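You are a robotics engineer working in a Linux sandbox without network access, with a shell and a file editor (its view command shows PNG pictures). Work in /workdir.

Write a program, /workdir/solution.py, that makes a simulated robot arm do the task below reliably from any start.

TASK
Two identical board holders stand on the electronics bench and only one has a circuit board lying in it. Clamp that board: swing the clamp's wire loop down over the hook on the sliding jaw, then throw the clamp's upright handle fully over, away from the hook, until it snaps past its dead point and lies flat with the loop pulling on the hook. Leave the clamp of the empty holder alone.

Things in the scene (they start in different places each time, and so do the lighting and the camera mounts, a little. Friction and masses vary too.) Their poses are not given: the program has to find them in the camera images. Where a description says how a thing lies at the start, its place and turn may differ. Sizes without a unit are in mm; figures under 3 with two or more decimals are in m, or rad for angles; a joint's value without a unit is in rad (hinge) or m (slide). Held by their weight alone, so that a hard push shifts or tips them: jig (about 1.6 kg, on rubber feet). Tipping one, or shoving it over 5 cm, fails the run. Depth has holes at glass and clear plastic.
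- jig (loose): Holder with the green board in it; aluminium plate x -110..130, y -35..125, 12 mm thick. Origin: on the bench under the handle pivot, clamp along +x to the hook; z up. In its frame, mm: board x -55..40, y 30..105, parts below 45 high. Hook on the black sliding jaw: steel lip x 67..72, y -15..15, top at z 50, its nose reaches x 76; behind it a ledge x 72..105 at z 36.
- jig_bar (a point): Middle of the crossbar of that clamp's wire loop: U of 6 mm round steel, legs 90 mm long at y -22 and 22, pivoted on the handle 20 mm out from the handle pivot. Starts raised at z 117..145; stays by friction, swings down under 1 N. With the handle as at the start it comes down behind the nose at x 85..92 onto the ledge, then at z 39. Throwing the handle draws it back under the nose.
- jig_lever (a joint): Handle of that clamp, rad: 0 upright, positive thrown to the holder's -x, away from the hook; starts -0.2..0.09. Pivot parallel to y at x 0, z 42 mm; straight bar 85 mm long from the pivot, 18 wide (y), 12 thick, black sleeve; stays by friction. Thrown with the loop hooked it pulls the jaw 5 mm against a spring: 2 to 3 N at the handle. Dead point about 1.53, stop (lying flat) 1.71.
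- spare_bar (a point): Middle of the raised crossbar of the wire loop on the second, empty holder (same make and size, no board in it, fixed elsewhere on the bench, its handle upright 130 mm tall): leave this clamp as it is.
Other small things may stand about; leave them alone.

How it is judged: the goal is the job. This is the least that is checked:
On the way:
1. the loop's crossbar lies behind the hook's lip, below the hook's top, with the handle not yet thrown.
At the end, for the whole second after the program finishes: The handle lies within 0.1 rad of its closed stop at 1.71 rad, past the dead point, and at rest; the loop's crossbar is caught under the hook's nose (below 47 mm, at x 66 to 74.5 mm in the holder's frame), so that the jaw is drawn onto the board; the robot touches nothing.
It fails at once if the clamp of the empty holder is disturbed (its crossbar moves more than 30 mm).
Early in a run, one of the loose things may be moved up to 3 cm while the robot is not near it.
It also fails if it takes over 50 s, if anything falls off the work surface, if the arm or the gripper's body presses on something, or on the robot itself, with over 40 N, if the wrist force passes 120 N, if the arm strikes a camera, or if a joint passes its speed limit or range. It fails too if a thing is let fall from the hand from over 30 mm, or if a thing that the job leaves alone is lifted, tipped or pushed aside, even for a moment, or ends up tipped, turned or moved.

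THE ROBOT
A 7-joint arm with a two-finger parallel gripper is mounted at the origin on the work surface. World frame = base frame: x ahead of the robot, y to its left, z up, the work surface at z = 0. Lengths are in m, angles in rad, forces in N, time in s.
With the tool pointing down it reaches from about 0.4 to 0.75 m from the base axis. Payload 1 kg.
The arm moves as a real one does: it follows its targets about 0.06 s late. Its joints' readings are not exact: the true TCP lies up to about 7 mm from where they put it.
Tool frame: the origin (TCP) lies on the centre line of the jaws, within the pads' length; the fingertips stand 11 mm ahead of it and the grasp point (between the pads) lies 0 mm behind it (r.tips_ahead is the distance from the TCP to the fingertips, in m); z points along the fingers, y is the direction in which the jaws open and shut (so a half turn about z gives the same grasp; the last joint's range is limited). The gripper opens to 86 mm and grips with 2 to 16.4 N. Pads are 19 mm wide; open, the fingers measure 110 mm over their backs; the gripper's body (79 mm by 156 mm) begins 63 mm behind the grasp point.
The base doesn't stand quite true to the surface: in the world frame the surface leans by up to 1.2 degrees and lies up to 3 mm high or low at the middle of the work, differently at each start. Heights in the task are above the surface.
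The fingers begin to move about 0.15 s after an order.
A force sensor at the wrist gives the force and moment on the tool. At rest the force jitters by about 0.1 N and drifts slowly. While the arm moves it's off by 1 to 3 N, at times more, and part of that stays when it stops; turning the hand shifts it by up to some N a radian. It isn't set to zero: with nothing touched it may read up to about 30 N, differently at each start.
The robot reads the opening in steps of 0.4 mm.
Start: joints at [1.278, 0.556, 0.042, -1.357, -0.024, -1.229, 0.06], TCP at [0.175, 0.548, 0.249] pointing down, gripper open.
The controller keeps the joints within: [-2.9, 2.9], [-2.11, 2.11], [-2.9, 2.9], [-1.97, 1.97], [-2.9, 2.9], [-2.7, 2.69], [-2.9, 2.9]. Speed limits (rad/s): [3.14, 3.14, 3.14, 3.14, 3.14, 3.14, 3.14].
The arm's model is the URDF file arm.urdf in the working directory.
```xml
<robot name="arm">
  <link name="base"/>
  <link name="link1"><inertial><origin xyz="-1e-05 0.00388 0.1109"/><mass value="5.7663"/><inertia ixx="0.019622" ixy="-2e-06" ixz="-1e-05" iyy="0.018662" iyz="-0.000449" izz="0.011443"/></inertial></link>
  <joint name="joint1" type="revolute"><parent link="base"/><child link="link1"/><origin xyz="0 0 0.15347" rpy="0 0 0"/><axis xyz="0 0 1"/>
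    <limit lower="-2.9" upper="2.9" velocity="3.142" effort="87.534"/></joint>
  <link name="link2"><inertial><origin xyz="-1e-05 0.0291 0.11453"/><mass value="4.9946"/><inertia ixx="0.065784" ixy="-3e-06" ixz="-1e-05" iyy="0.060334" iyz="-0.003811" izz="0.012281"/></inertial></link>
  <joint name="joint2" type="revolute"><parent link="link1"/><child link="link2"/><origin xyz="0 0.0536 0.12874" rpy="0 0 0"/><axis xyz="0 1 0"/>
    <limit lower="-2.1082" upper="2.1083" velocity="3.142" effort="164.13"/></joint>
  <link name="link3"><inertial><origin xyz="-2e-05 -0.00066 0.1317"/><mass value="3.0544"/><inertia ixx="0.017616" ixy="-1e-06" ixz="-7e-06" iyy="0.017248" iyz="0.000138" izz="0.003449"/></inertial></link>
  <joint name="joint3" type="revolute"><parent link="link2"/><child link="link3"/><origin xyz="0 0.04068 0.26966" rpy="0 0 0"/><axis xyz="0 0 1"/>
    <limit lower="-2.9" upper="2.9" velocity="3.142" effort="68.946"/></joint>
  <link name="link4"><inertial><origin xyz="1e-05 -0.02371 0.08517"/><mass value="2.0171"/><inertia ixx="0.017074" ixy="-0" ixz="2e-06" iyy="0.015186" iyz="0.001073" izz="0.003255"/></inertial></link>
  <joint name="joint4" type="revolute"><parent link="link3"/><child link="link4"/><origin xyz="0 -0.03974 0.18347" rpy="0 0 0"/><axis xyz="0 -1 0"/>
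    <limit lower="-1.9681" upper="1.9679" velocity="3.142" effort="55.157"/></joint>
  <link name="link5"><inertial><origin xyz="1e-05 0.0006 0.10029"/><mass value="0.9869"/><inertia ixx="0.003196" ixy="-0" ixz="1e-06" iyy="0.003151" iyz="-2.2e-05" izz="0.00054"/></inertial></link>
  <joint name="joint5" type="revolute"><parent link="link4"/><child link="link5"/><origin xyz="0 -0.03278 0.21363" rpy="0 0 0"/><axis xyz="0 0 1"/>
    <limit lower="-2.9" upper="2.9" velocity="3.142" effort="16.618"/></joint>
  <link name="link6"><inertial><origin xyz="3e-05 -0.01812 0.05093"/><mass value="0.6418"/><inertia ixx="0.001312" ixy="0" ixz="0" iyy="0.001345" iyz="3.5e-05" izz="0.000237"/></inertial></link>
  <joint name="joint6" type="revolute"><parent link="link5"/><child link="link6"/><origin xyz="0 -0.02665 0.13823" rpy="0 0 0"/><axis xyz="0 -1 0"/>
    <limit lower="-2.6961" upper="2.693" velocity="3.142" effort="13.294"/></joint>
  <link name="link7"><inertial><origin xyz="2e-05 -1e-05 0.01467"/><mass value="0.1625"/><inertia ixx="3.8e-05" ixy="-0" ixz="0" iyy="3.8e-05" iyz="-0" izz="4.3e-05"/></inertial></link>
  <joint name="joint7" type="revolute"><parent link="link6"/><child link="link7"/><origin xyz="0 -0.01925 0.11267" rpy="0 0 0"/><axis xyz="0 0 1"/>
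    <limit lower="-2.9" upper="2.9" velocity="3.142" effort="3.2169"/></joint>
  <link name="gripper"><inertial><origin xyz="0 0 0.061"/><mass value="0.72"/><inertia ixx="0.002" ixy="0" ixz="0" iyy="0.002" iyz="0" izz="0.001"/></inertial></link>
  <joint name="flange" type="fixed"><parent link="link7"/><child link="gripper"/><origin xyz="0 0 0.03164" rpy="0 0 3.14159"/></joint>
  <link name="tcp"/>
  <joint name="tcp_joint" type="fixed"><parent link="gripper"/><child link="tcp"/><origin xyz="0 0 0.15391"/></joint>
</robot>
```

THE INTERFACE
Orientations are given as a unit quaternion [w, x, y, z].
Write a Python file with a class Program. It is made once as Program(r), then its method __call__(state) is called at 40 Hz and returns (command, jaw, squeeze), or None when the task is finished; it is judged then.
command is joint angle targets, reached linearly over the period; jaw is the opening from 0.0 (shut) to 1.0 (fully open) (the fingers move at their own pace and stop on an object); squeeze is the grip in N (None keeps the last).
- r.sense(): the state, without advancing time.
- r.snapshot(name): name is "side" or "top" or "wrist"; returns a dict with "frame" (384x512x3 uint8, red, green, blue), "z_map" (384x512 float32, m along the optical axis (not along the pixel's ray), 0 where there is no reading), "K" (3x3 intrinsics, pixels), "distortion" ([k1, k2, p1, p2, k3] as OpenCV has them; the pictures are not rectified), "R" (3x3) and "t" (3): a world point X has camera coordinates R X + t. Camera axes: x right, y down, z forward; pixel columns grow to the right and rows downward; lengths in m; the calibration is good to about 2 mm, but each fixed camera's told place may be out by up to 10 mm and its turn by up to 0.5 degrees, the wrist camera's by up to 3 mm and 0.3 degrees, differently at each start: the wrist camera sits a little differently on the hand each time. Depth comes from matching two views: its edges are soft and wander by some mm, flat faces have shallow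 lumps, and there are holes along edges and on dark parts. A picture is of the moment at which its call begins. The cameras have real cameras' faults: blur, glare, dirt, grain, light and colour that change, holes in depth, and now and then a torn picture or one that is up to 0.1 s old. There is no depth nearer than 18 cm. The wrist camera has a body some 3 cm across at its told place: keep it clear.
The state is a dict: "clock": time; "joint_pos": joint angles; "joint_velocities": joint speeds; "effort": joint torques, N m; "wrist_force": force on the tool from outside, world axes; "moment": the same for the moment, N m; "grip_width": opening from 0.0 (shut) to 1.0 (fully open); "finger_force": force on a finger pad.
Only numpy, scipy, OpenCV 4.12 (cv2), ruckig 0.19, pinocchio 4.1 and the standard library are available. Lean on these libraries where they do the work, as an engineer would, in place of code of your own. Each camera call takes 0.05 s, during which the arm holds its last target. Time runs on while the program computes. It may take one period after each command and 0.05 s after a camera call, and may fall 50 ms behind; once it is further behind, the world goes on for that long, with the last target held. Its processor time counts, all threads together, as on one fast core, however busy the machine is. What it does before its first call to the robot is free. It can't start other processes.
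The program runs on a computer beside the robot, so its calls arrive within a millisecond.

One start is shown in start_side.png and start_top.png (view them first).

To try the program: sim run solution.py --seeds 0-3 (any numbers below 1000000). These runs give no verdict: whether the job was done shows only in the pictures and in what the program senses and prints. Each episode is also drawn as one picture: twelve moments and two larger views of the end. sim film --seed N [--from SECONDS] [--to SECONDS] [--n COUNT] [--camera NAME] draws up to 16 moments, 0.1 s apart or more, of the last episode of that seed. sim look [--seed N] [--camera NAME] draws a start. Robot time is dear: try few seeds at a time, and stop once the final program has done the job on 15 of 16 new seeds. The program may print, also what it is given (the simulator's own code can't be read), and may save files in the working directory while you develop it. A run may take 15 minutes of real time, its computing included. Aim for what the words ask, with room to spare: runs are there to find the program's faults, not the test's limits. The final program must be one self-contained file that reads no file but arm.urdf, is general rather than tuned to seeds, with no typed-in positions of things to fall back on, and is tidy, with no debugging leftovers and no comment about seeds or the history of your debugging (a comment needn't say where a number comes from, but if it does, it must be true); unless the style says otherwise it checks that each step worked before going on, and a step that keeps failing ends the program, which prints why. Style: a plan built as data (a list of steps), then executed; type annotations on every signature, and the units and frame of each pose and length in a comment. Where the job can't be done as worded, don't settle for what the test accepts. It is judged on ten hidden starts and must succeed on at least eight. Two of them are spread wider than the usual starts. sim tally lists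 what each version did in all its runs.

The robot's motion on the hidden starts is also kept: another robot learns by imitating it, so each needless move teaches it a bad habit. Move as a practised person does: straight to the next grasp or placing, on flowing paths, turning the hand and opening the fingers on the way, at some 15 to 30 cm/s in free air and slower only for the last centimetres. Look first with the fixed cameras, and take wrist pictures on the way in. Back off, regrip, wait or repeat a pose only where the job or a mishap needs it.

View /workdir/start_side.png

View /workdir/start_top.png

```bash
cd /workdir; ls -la; sim --help; cat arm.urdf | head -5; nproc; python -V
```

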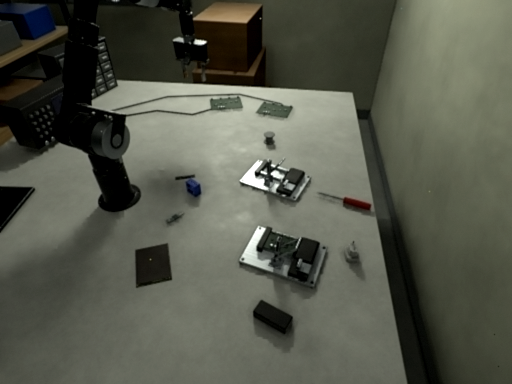

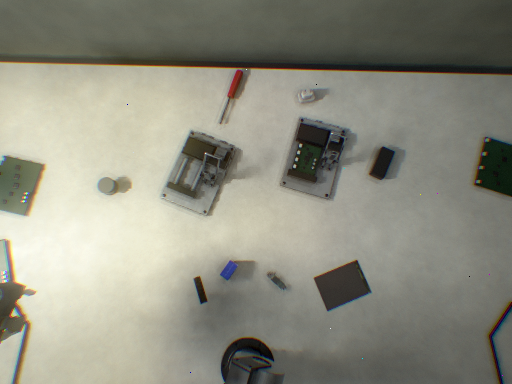

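```text
total 480
drwxr-xr-x  3 agent agent   4096 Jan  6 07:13 .
drwxr-xr-x 23 root  root    4096 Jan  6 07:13 ..
-rw-r--r--  1 agent agent   3485 Jan  1  1970 arm.urdf
drwxr-xr-x  2 agent agent   4096 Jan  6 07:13 pics
-rw-r--r--  1 agent agent 220025 Jan  1  1970 start_side.png
-rw-r--r--  1 agent agent 251205 Jan  1  1970 start_top.png
usage: sim [-h] {run,look,film,tally} ...

positional arguments:
  {run,look,film,tally}

options:
  -h, --help            show this help message and exit
<robot name="arm">
  <link name="base"/>
  <link name="link1"><inertial><origin xyz="-1e-05 0.00388 0.1109"/><mass value="5.7663"/><inertia ixx="0.019622" ixy="-2e-06" ixz="-1e-05" iyy="0.018662" iyz="-0.000449" izz="0.011443"/></inertial></link>
  <joint name="joint1" type="revolute"><parent link="base"/><child link="link1"/><origin xyz="0 0 0.15347" rpy="0 0 0"/><axis xyz="0 0 1"/>
    <limit lower="-2.9" upper="2.9" velocity="3.142" effort="87.534"/></joint>
4
Python 3.13.15
```

```bash
cd /workdir; sim run --help; sim look --help; sim film --help; ls pics; python -c "import matplotlib" ; python -c "import PIL"; pip list 2>/dev/null
```

```text
usage: sim run [-h] [--seeds SEEDS] [--film] program

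positional arguments:
  program

options:
  -h, --help     show this help message and exit
  --seeds SEEDS
  --film
usage: sim look [-h] [--seed SEED] [--camera CAMERA]

options:
  -h, --help       show this help message and exit
  --seed SEED
  --camera CAMERA
usage: sim film [-h] [--seed SEED] [--from START] [--to STOP] [--n N]
                [--camera CAMERA]

options:
  -h, --help       show this help message and exit
  --seed SEED
  --from START
  --to STOP
  --n N
  --camera CAMERA
Traceback (most recent call last):
  File "<string>", line 1, in <module>
    import matplotlib
ModuleNotFoundError: No module named 'matplotlib'
```

```bash
cd /workdir; mkdir -p dev data; cat > dev/grab.py <<'E'
import pickle, time, os, glob
class Program:
    def __init__(s, r): s.r=r
    def __call__(s, st):
        d={n:[s.r.snapshot(n) for _ in range(2)] for n in ("top","side","wrist")}
        d['st']=st
        k=len(glob.glob('data/g*.pkl'))
        pickle.dump(d,open(f'data/g{time.time():.3f}.pkl','wb'))
        print(st, s.r.tips_ahead, dir(s.r))
        for n in ("top","side","wrist"):
            c=d[n][0]; print(n,c['K'],c['distortion'],c['R'],-c['R'].T@c['t'])
        return None
E
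time sim run dev/grab.py --seeds 0; ls data pics
```

```text
seed 0: ran (1.6 s)
  peaks (forces smoothed over 0.04 s; joint_speed as a share of its limit): {'wrist_N': 0.14, 'joint_speed': 0.0}
  printed:
    {'clock': 0.0, 'joint_pos': array([ 1.27754325,  0.55586819,  0.04362311, -1.35714132, -0.02155447,
           -1.22934839,  0.06032721]), 'joint_velocities': array([-0.00652195, -0.0010663 , -0.00423526,  0.00149394, -0.00145967,
            0.00138615, -0.00024689]), 'effort': array([-8.34746426e-02, -4.01882353e+01, -1.79986855e+00,  1.25574406e+01,
           -6.54097531e-01, -1.83945209e-02,  4.85850551e-02]), 'wrist_force': array([  3.63518439,   7.04049092, -11.79624532]), 'moment': array([ 0.17359401, -0.21803994, -0.07815387]), 'finger_force': 0.0, 'grip_width': 1.0016366612111294} 0.011 ['PlanningError', '__class__', '__delattr__', '__dict__', '__dir__', '__doc__', '__eq__', '__format__', '__ge__', '__getattribute__', '__getstate__', '__gt__', '__hash__', '__init__', '__init_subclass__', '__le__', '__lt__', '__module__', '__ne__', '__new__', '__reduce__', '__reduce_ex__', '__repr__', '__setattr__', '__sizeof__', '__str__', '__subclasshook__', '__weakref__', 'sense', 'snapshot', 'tips_ahead']
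    top [[391.672   0.    253.028]
     [  0.    391.672 173.652]
     [  0.      0.      1.   ]] [0. 0. 0. 0. 0.] [[-0.01013209 -0.99990163 -0.00969853]
     [-0.98093168  0.0118215  -0.19399301]
     [ 0.19408858  0.00754804 -0.98095497]] [ 0.32896307 -0.02691682  1.23046318]
    side [[342.16533333   0.         255.5       ]
     [  0.         342.16533333 191.5       ]
     [  0.           0.           1.        ]] [-0.05  0.06  0.    0.    0.  ] [[ 0.99373884  0.11161516  0.00501772]
     [ 0.07478639 -0.63113431 -0.77205989]
     [-0.08300673  0.76760116 -0.63552997]] [ 0.64239858 -0.88777154  0.83060547]
    wrist [[391.672   0.    253.028]
     [  0.    391.672 173.652]
     [  0.      0.      1.   ]] [0. 0. 0. 0. 0.] [[ 0.95272293 -0.30383075 -0.00242579]
     [-0.28781052 -0.90498968  0.31330303]
     [-0.09738641 -0.29779281 -0.94965011]] [0.19772772 0.6283084  0.38397283]
1 run
data:
g1799219662.956.pkl

pics:

real	0m8.709s
user	0m0.045s
sys	0m0.019s
```

```bash
cd /workdir; sed -i '/print(/d;/for n in ("top","side","wrist"):$/d' dev/grab.py; cat dev/grab.py; sim run dev/grab.py --seeds 1-11 | grep seed; i=0; for f in $(ls data/g*.pkl); do mv $f data/s$i.pkl; i=$((i+1)); done
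cat > dev/v.py <<'E'
import pickle,cv2,numpy as np
ims=[pickle.load(open(f'data/s{i}.pkl','rb')) for i in range(12)]
for n in ('top','side'):
    cv2.imwrite(f'pics/{n}.png',np.vstack([np.hstack([ims[3*r+c][n][0]['frame'][...,::-1] for c in range(3)]) for r in range(4)]))
E
python dev/v.py
```

View /workdir/pics/top.png

View /workdir/pics/side.png

```text
import pickle, time, os, glob
class Program:
    def __init__(s, r): s.r=r
    def __call__(s, st):
        d={n:[s.r.snapshot(n) for _ in range(2)] for n in ("top","side","wrist")}
        d['st']=st
        k=len(glob.glob('data/g*.pkl'))
        pickle.dump(d,open(f'data/g{time.time():.3f}.pkl','wb'))
        return None
seed 1: ran (1.6 s)
seed 2: ran (1.6 s)
seed 3: ran (1.6 s)
seed 4: ran (1.6 s)
seed 5: ran (1.6 s)
seed 6: ran (1.6 s)
seed 7: ran (1.6 s)
seed 8: ran (1.6 s)
seed 9: ran (1.6 s)
seed 10: ran (1.6 s)
seed 11: ran (1.6 s)
```

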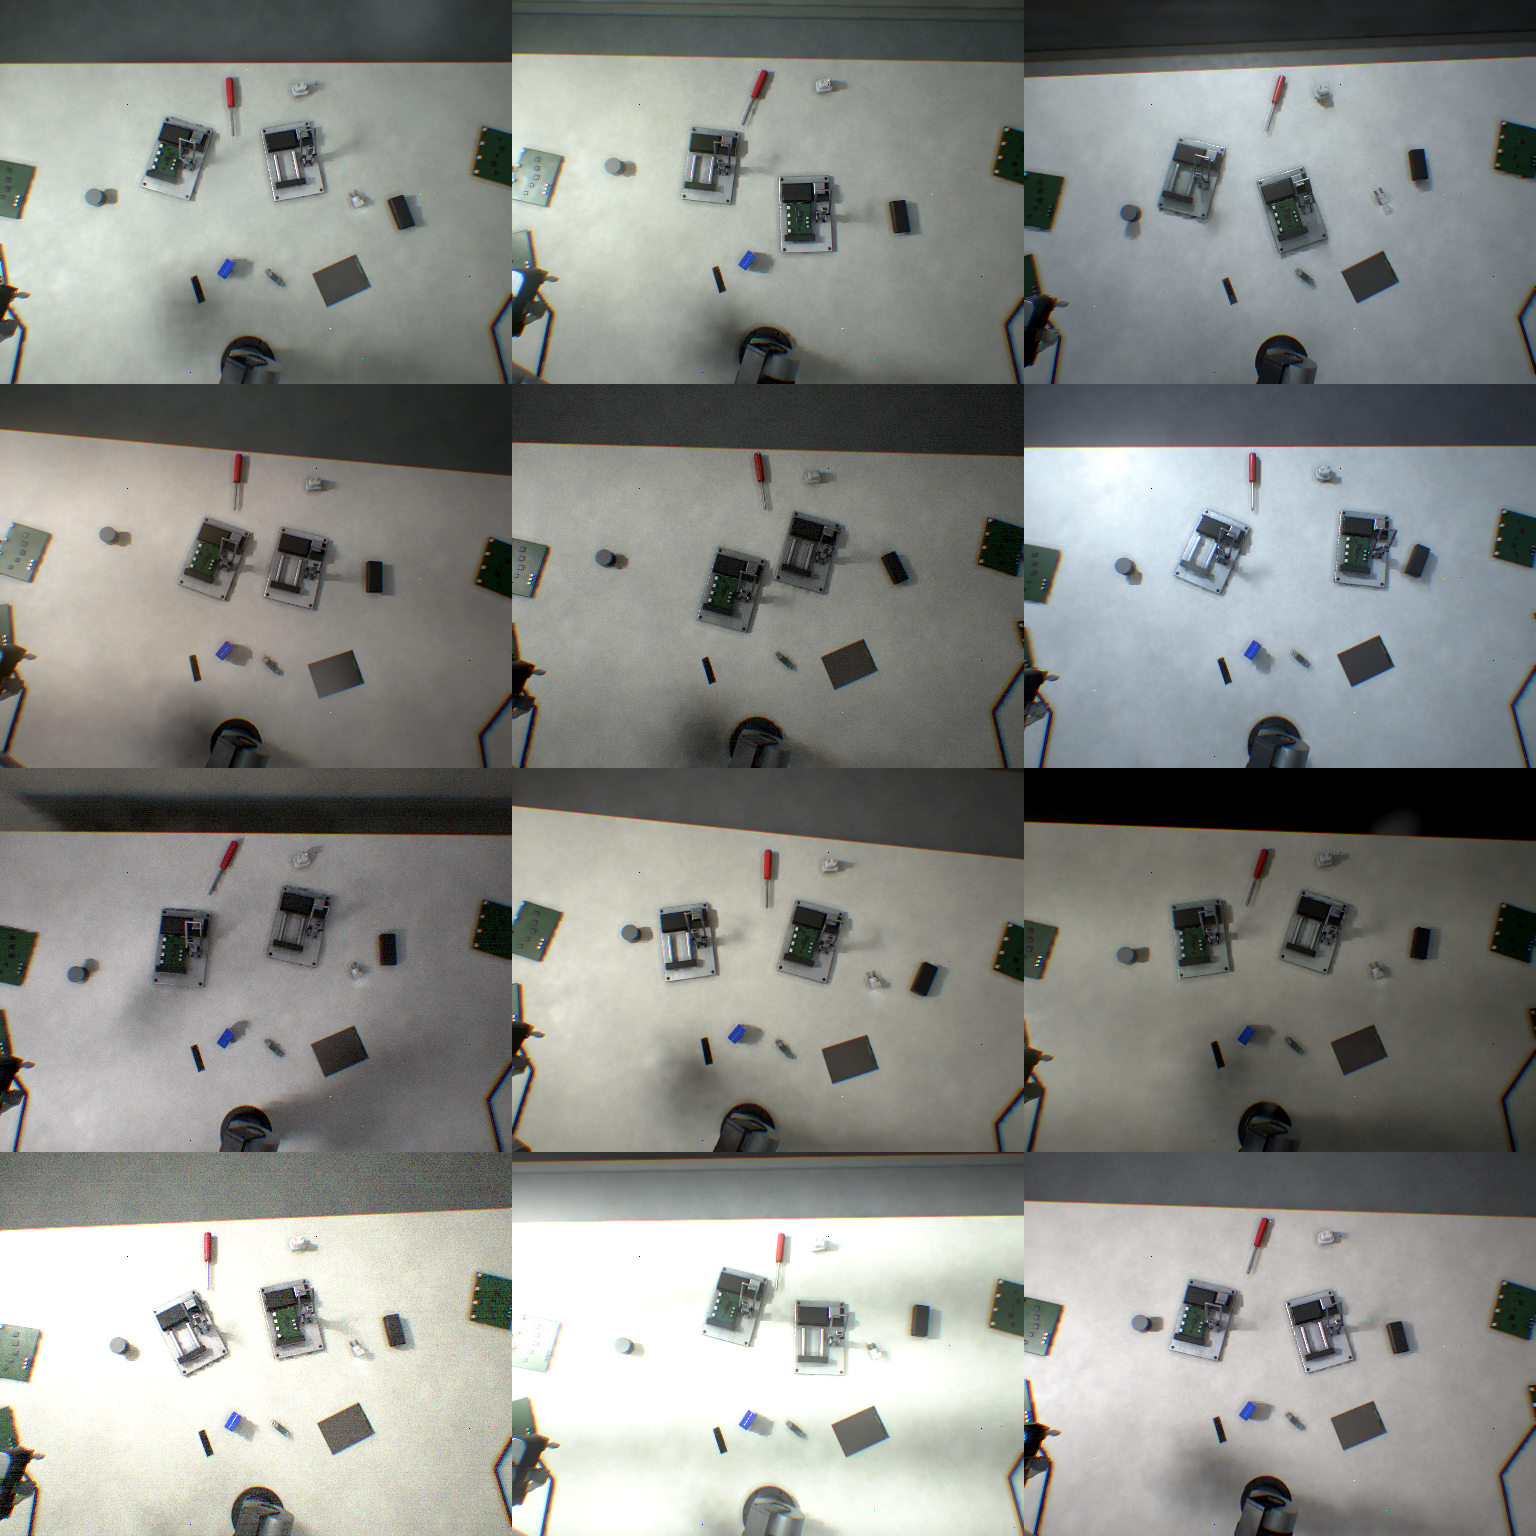

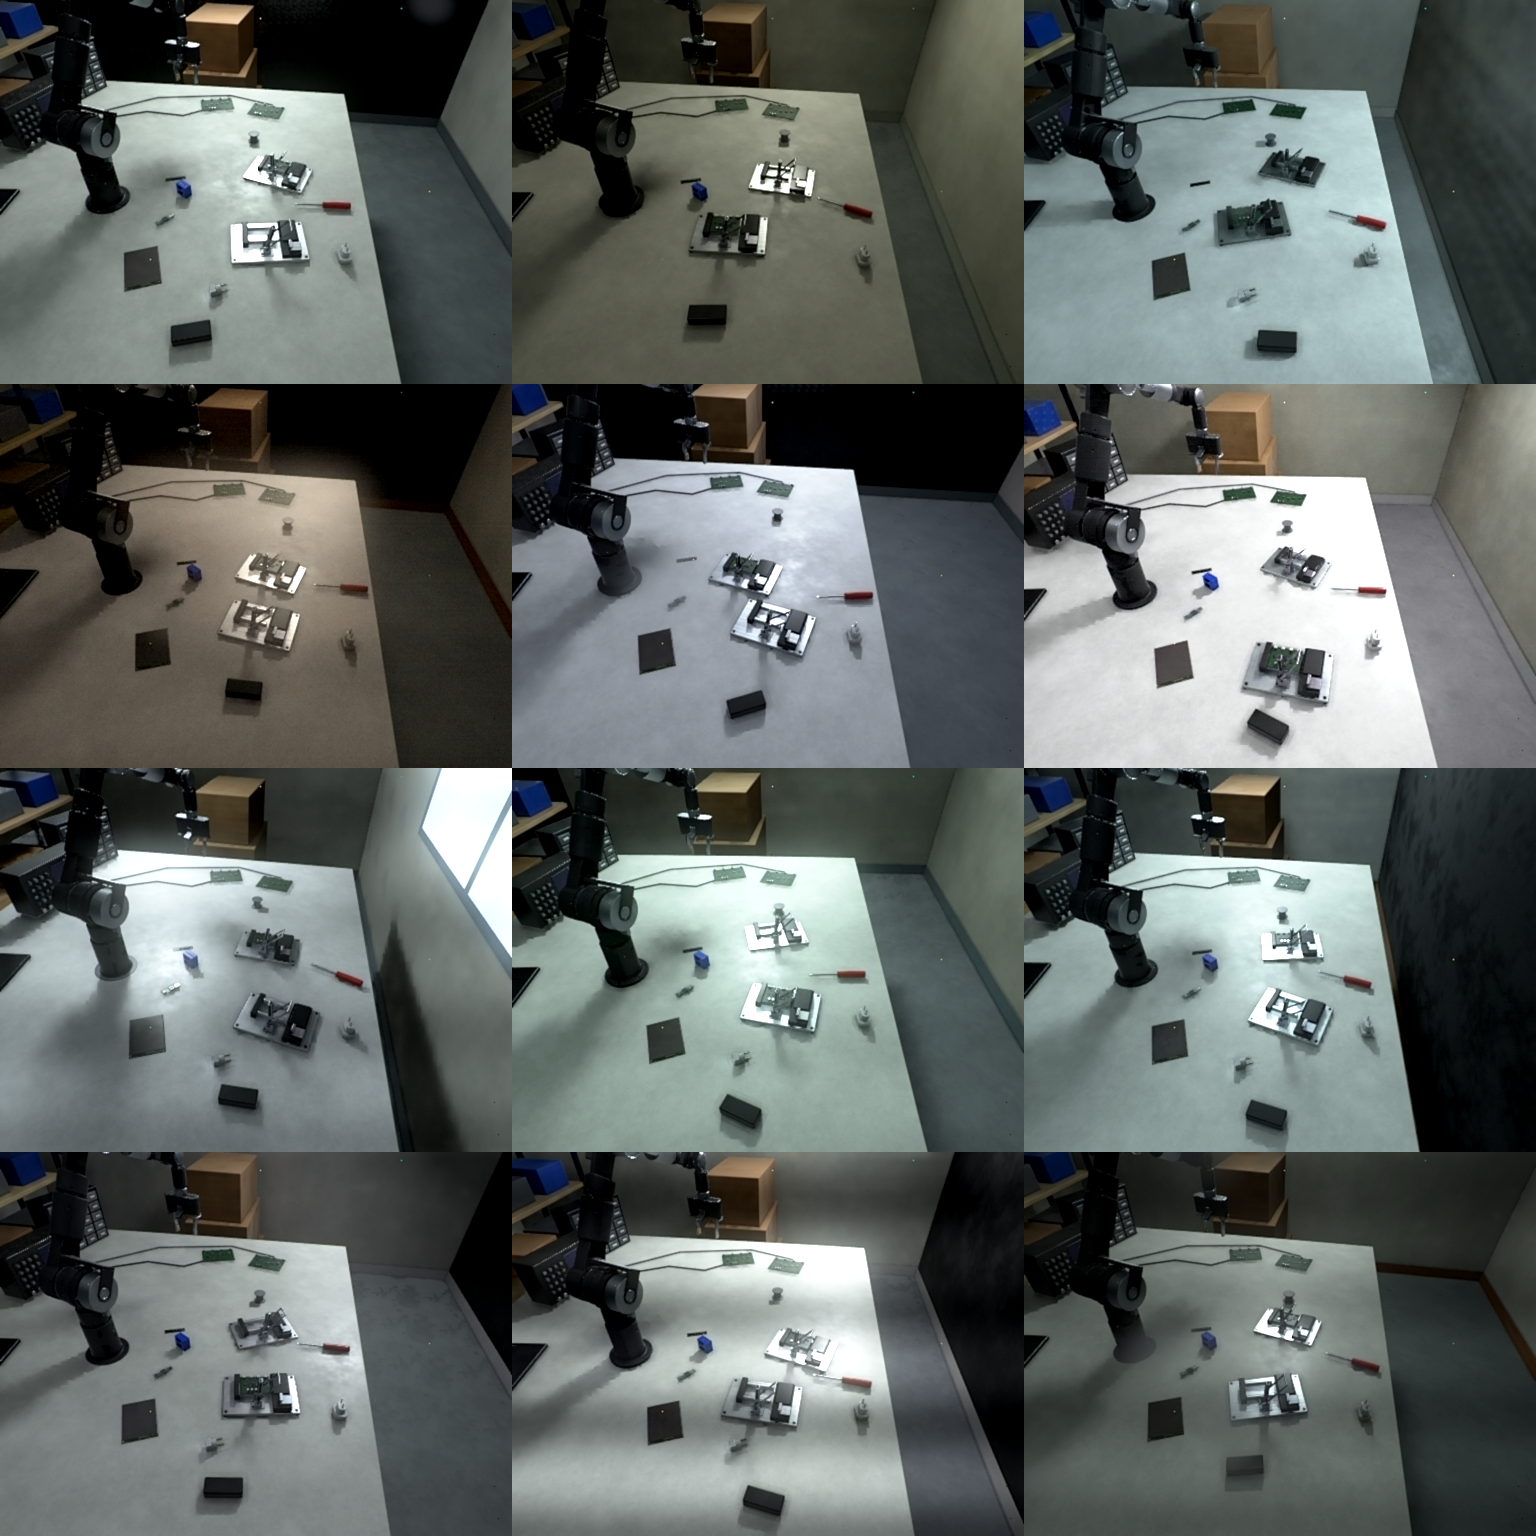

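```bash
cd /workdir; cat > dev/c.py <<'E'
import pickle,cv2,numpy as np
def cloud(c):
    v,u=np.mgrid[:384,:512]
    p=cv2.undistortPoints(np.stack([u,v],-1).reshape(-1,1,2).astype(np.float32),c['K'],np.array(c['distortion'])).reshape(384,512,2)
    z=c['z_map']; X=np.dstack([p*z[...,None],z]); return (X-c['t'])@c['R'], z>0
def hcol(h,ok,lo=-.01,hi=.07):
    im=cv2.applyColorMap(np.clip((h-lo)/(hi-lo)*255,0,255).astype(np.uint8),cv2.COLORMAP_TURBO); im[~ok]=0; return im
E
cat > dev/v.py <<'E'
from c import *
rows=[]
for i in (0,4,9,10):
    c=pickle.load(open(f'data/s{i}.pkl','rb'))['top'][0]
    P,ok=cloud(c)
    f=lambda a:cv2.resize(a[100:260,130:380],None,fx=3,fy=3,interpolation=cv2.INTER_CUBIC)
    rows.append(np.hstack([f(c['frame'][...,::-1]),f(hcol(P[...,2],ok))]))
cv2.imwrite('pics/a.png',np.vstack(rows))
E
python dev/v.py
```

View /workdir/pics/a.png

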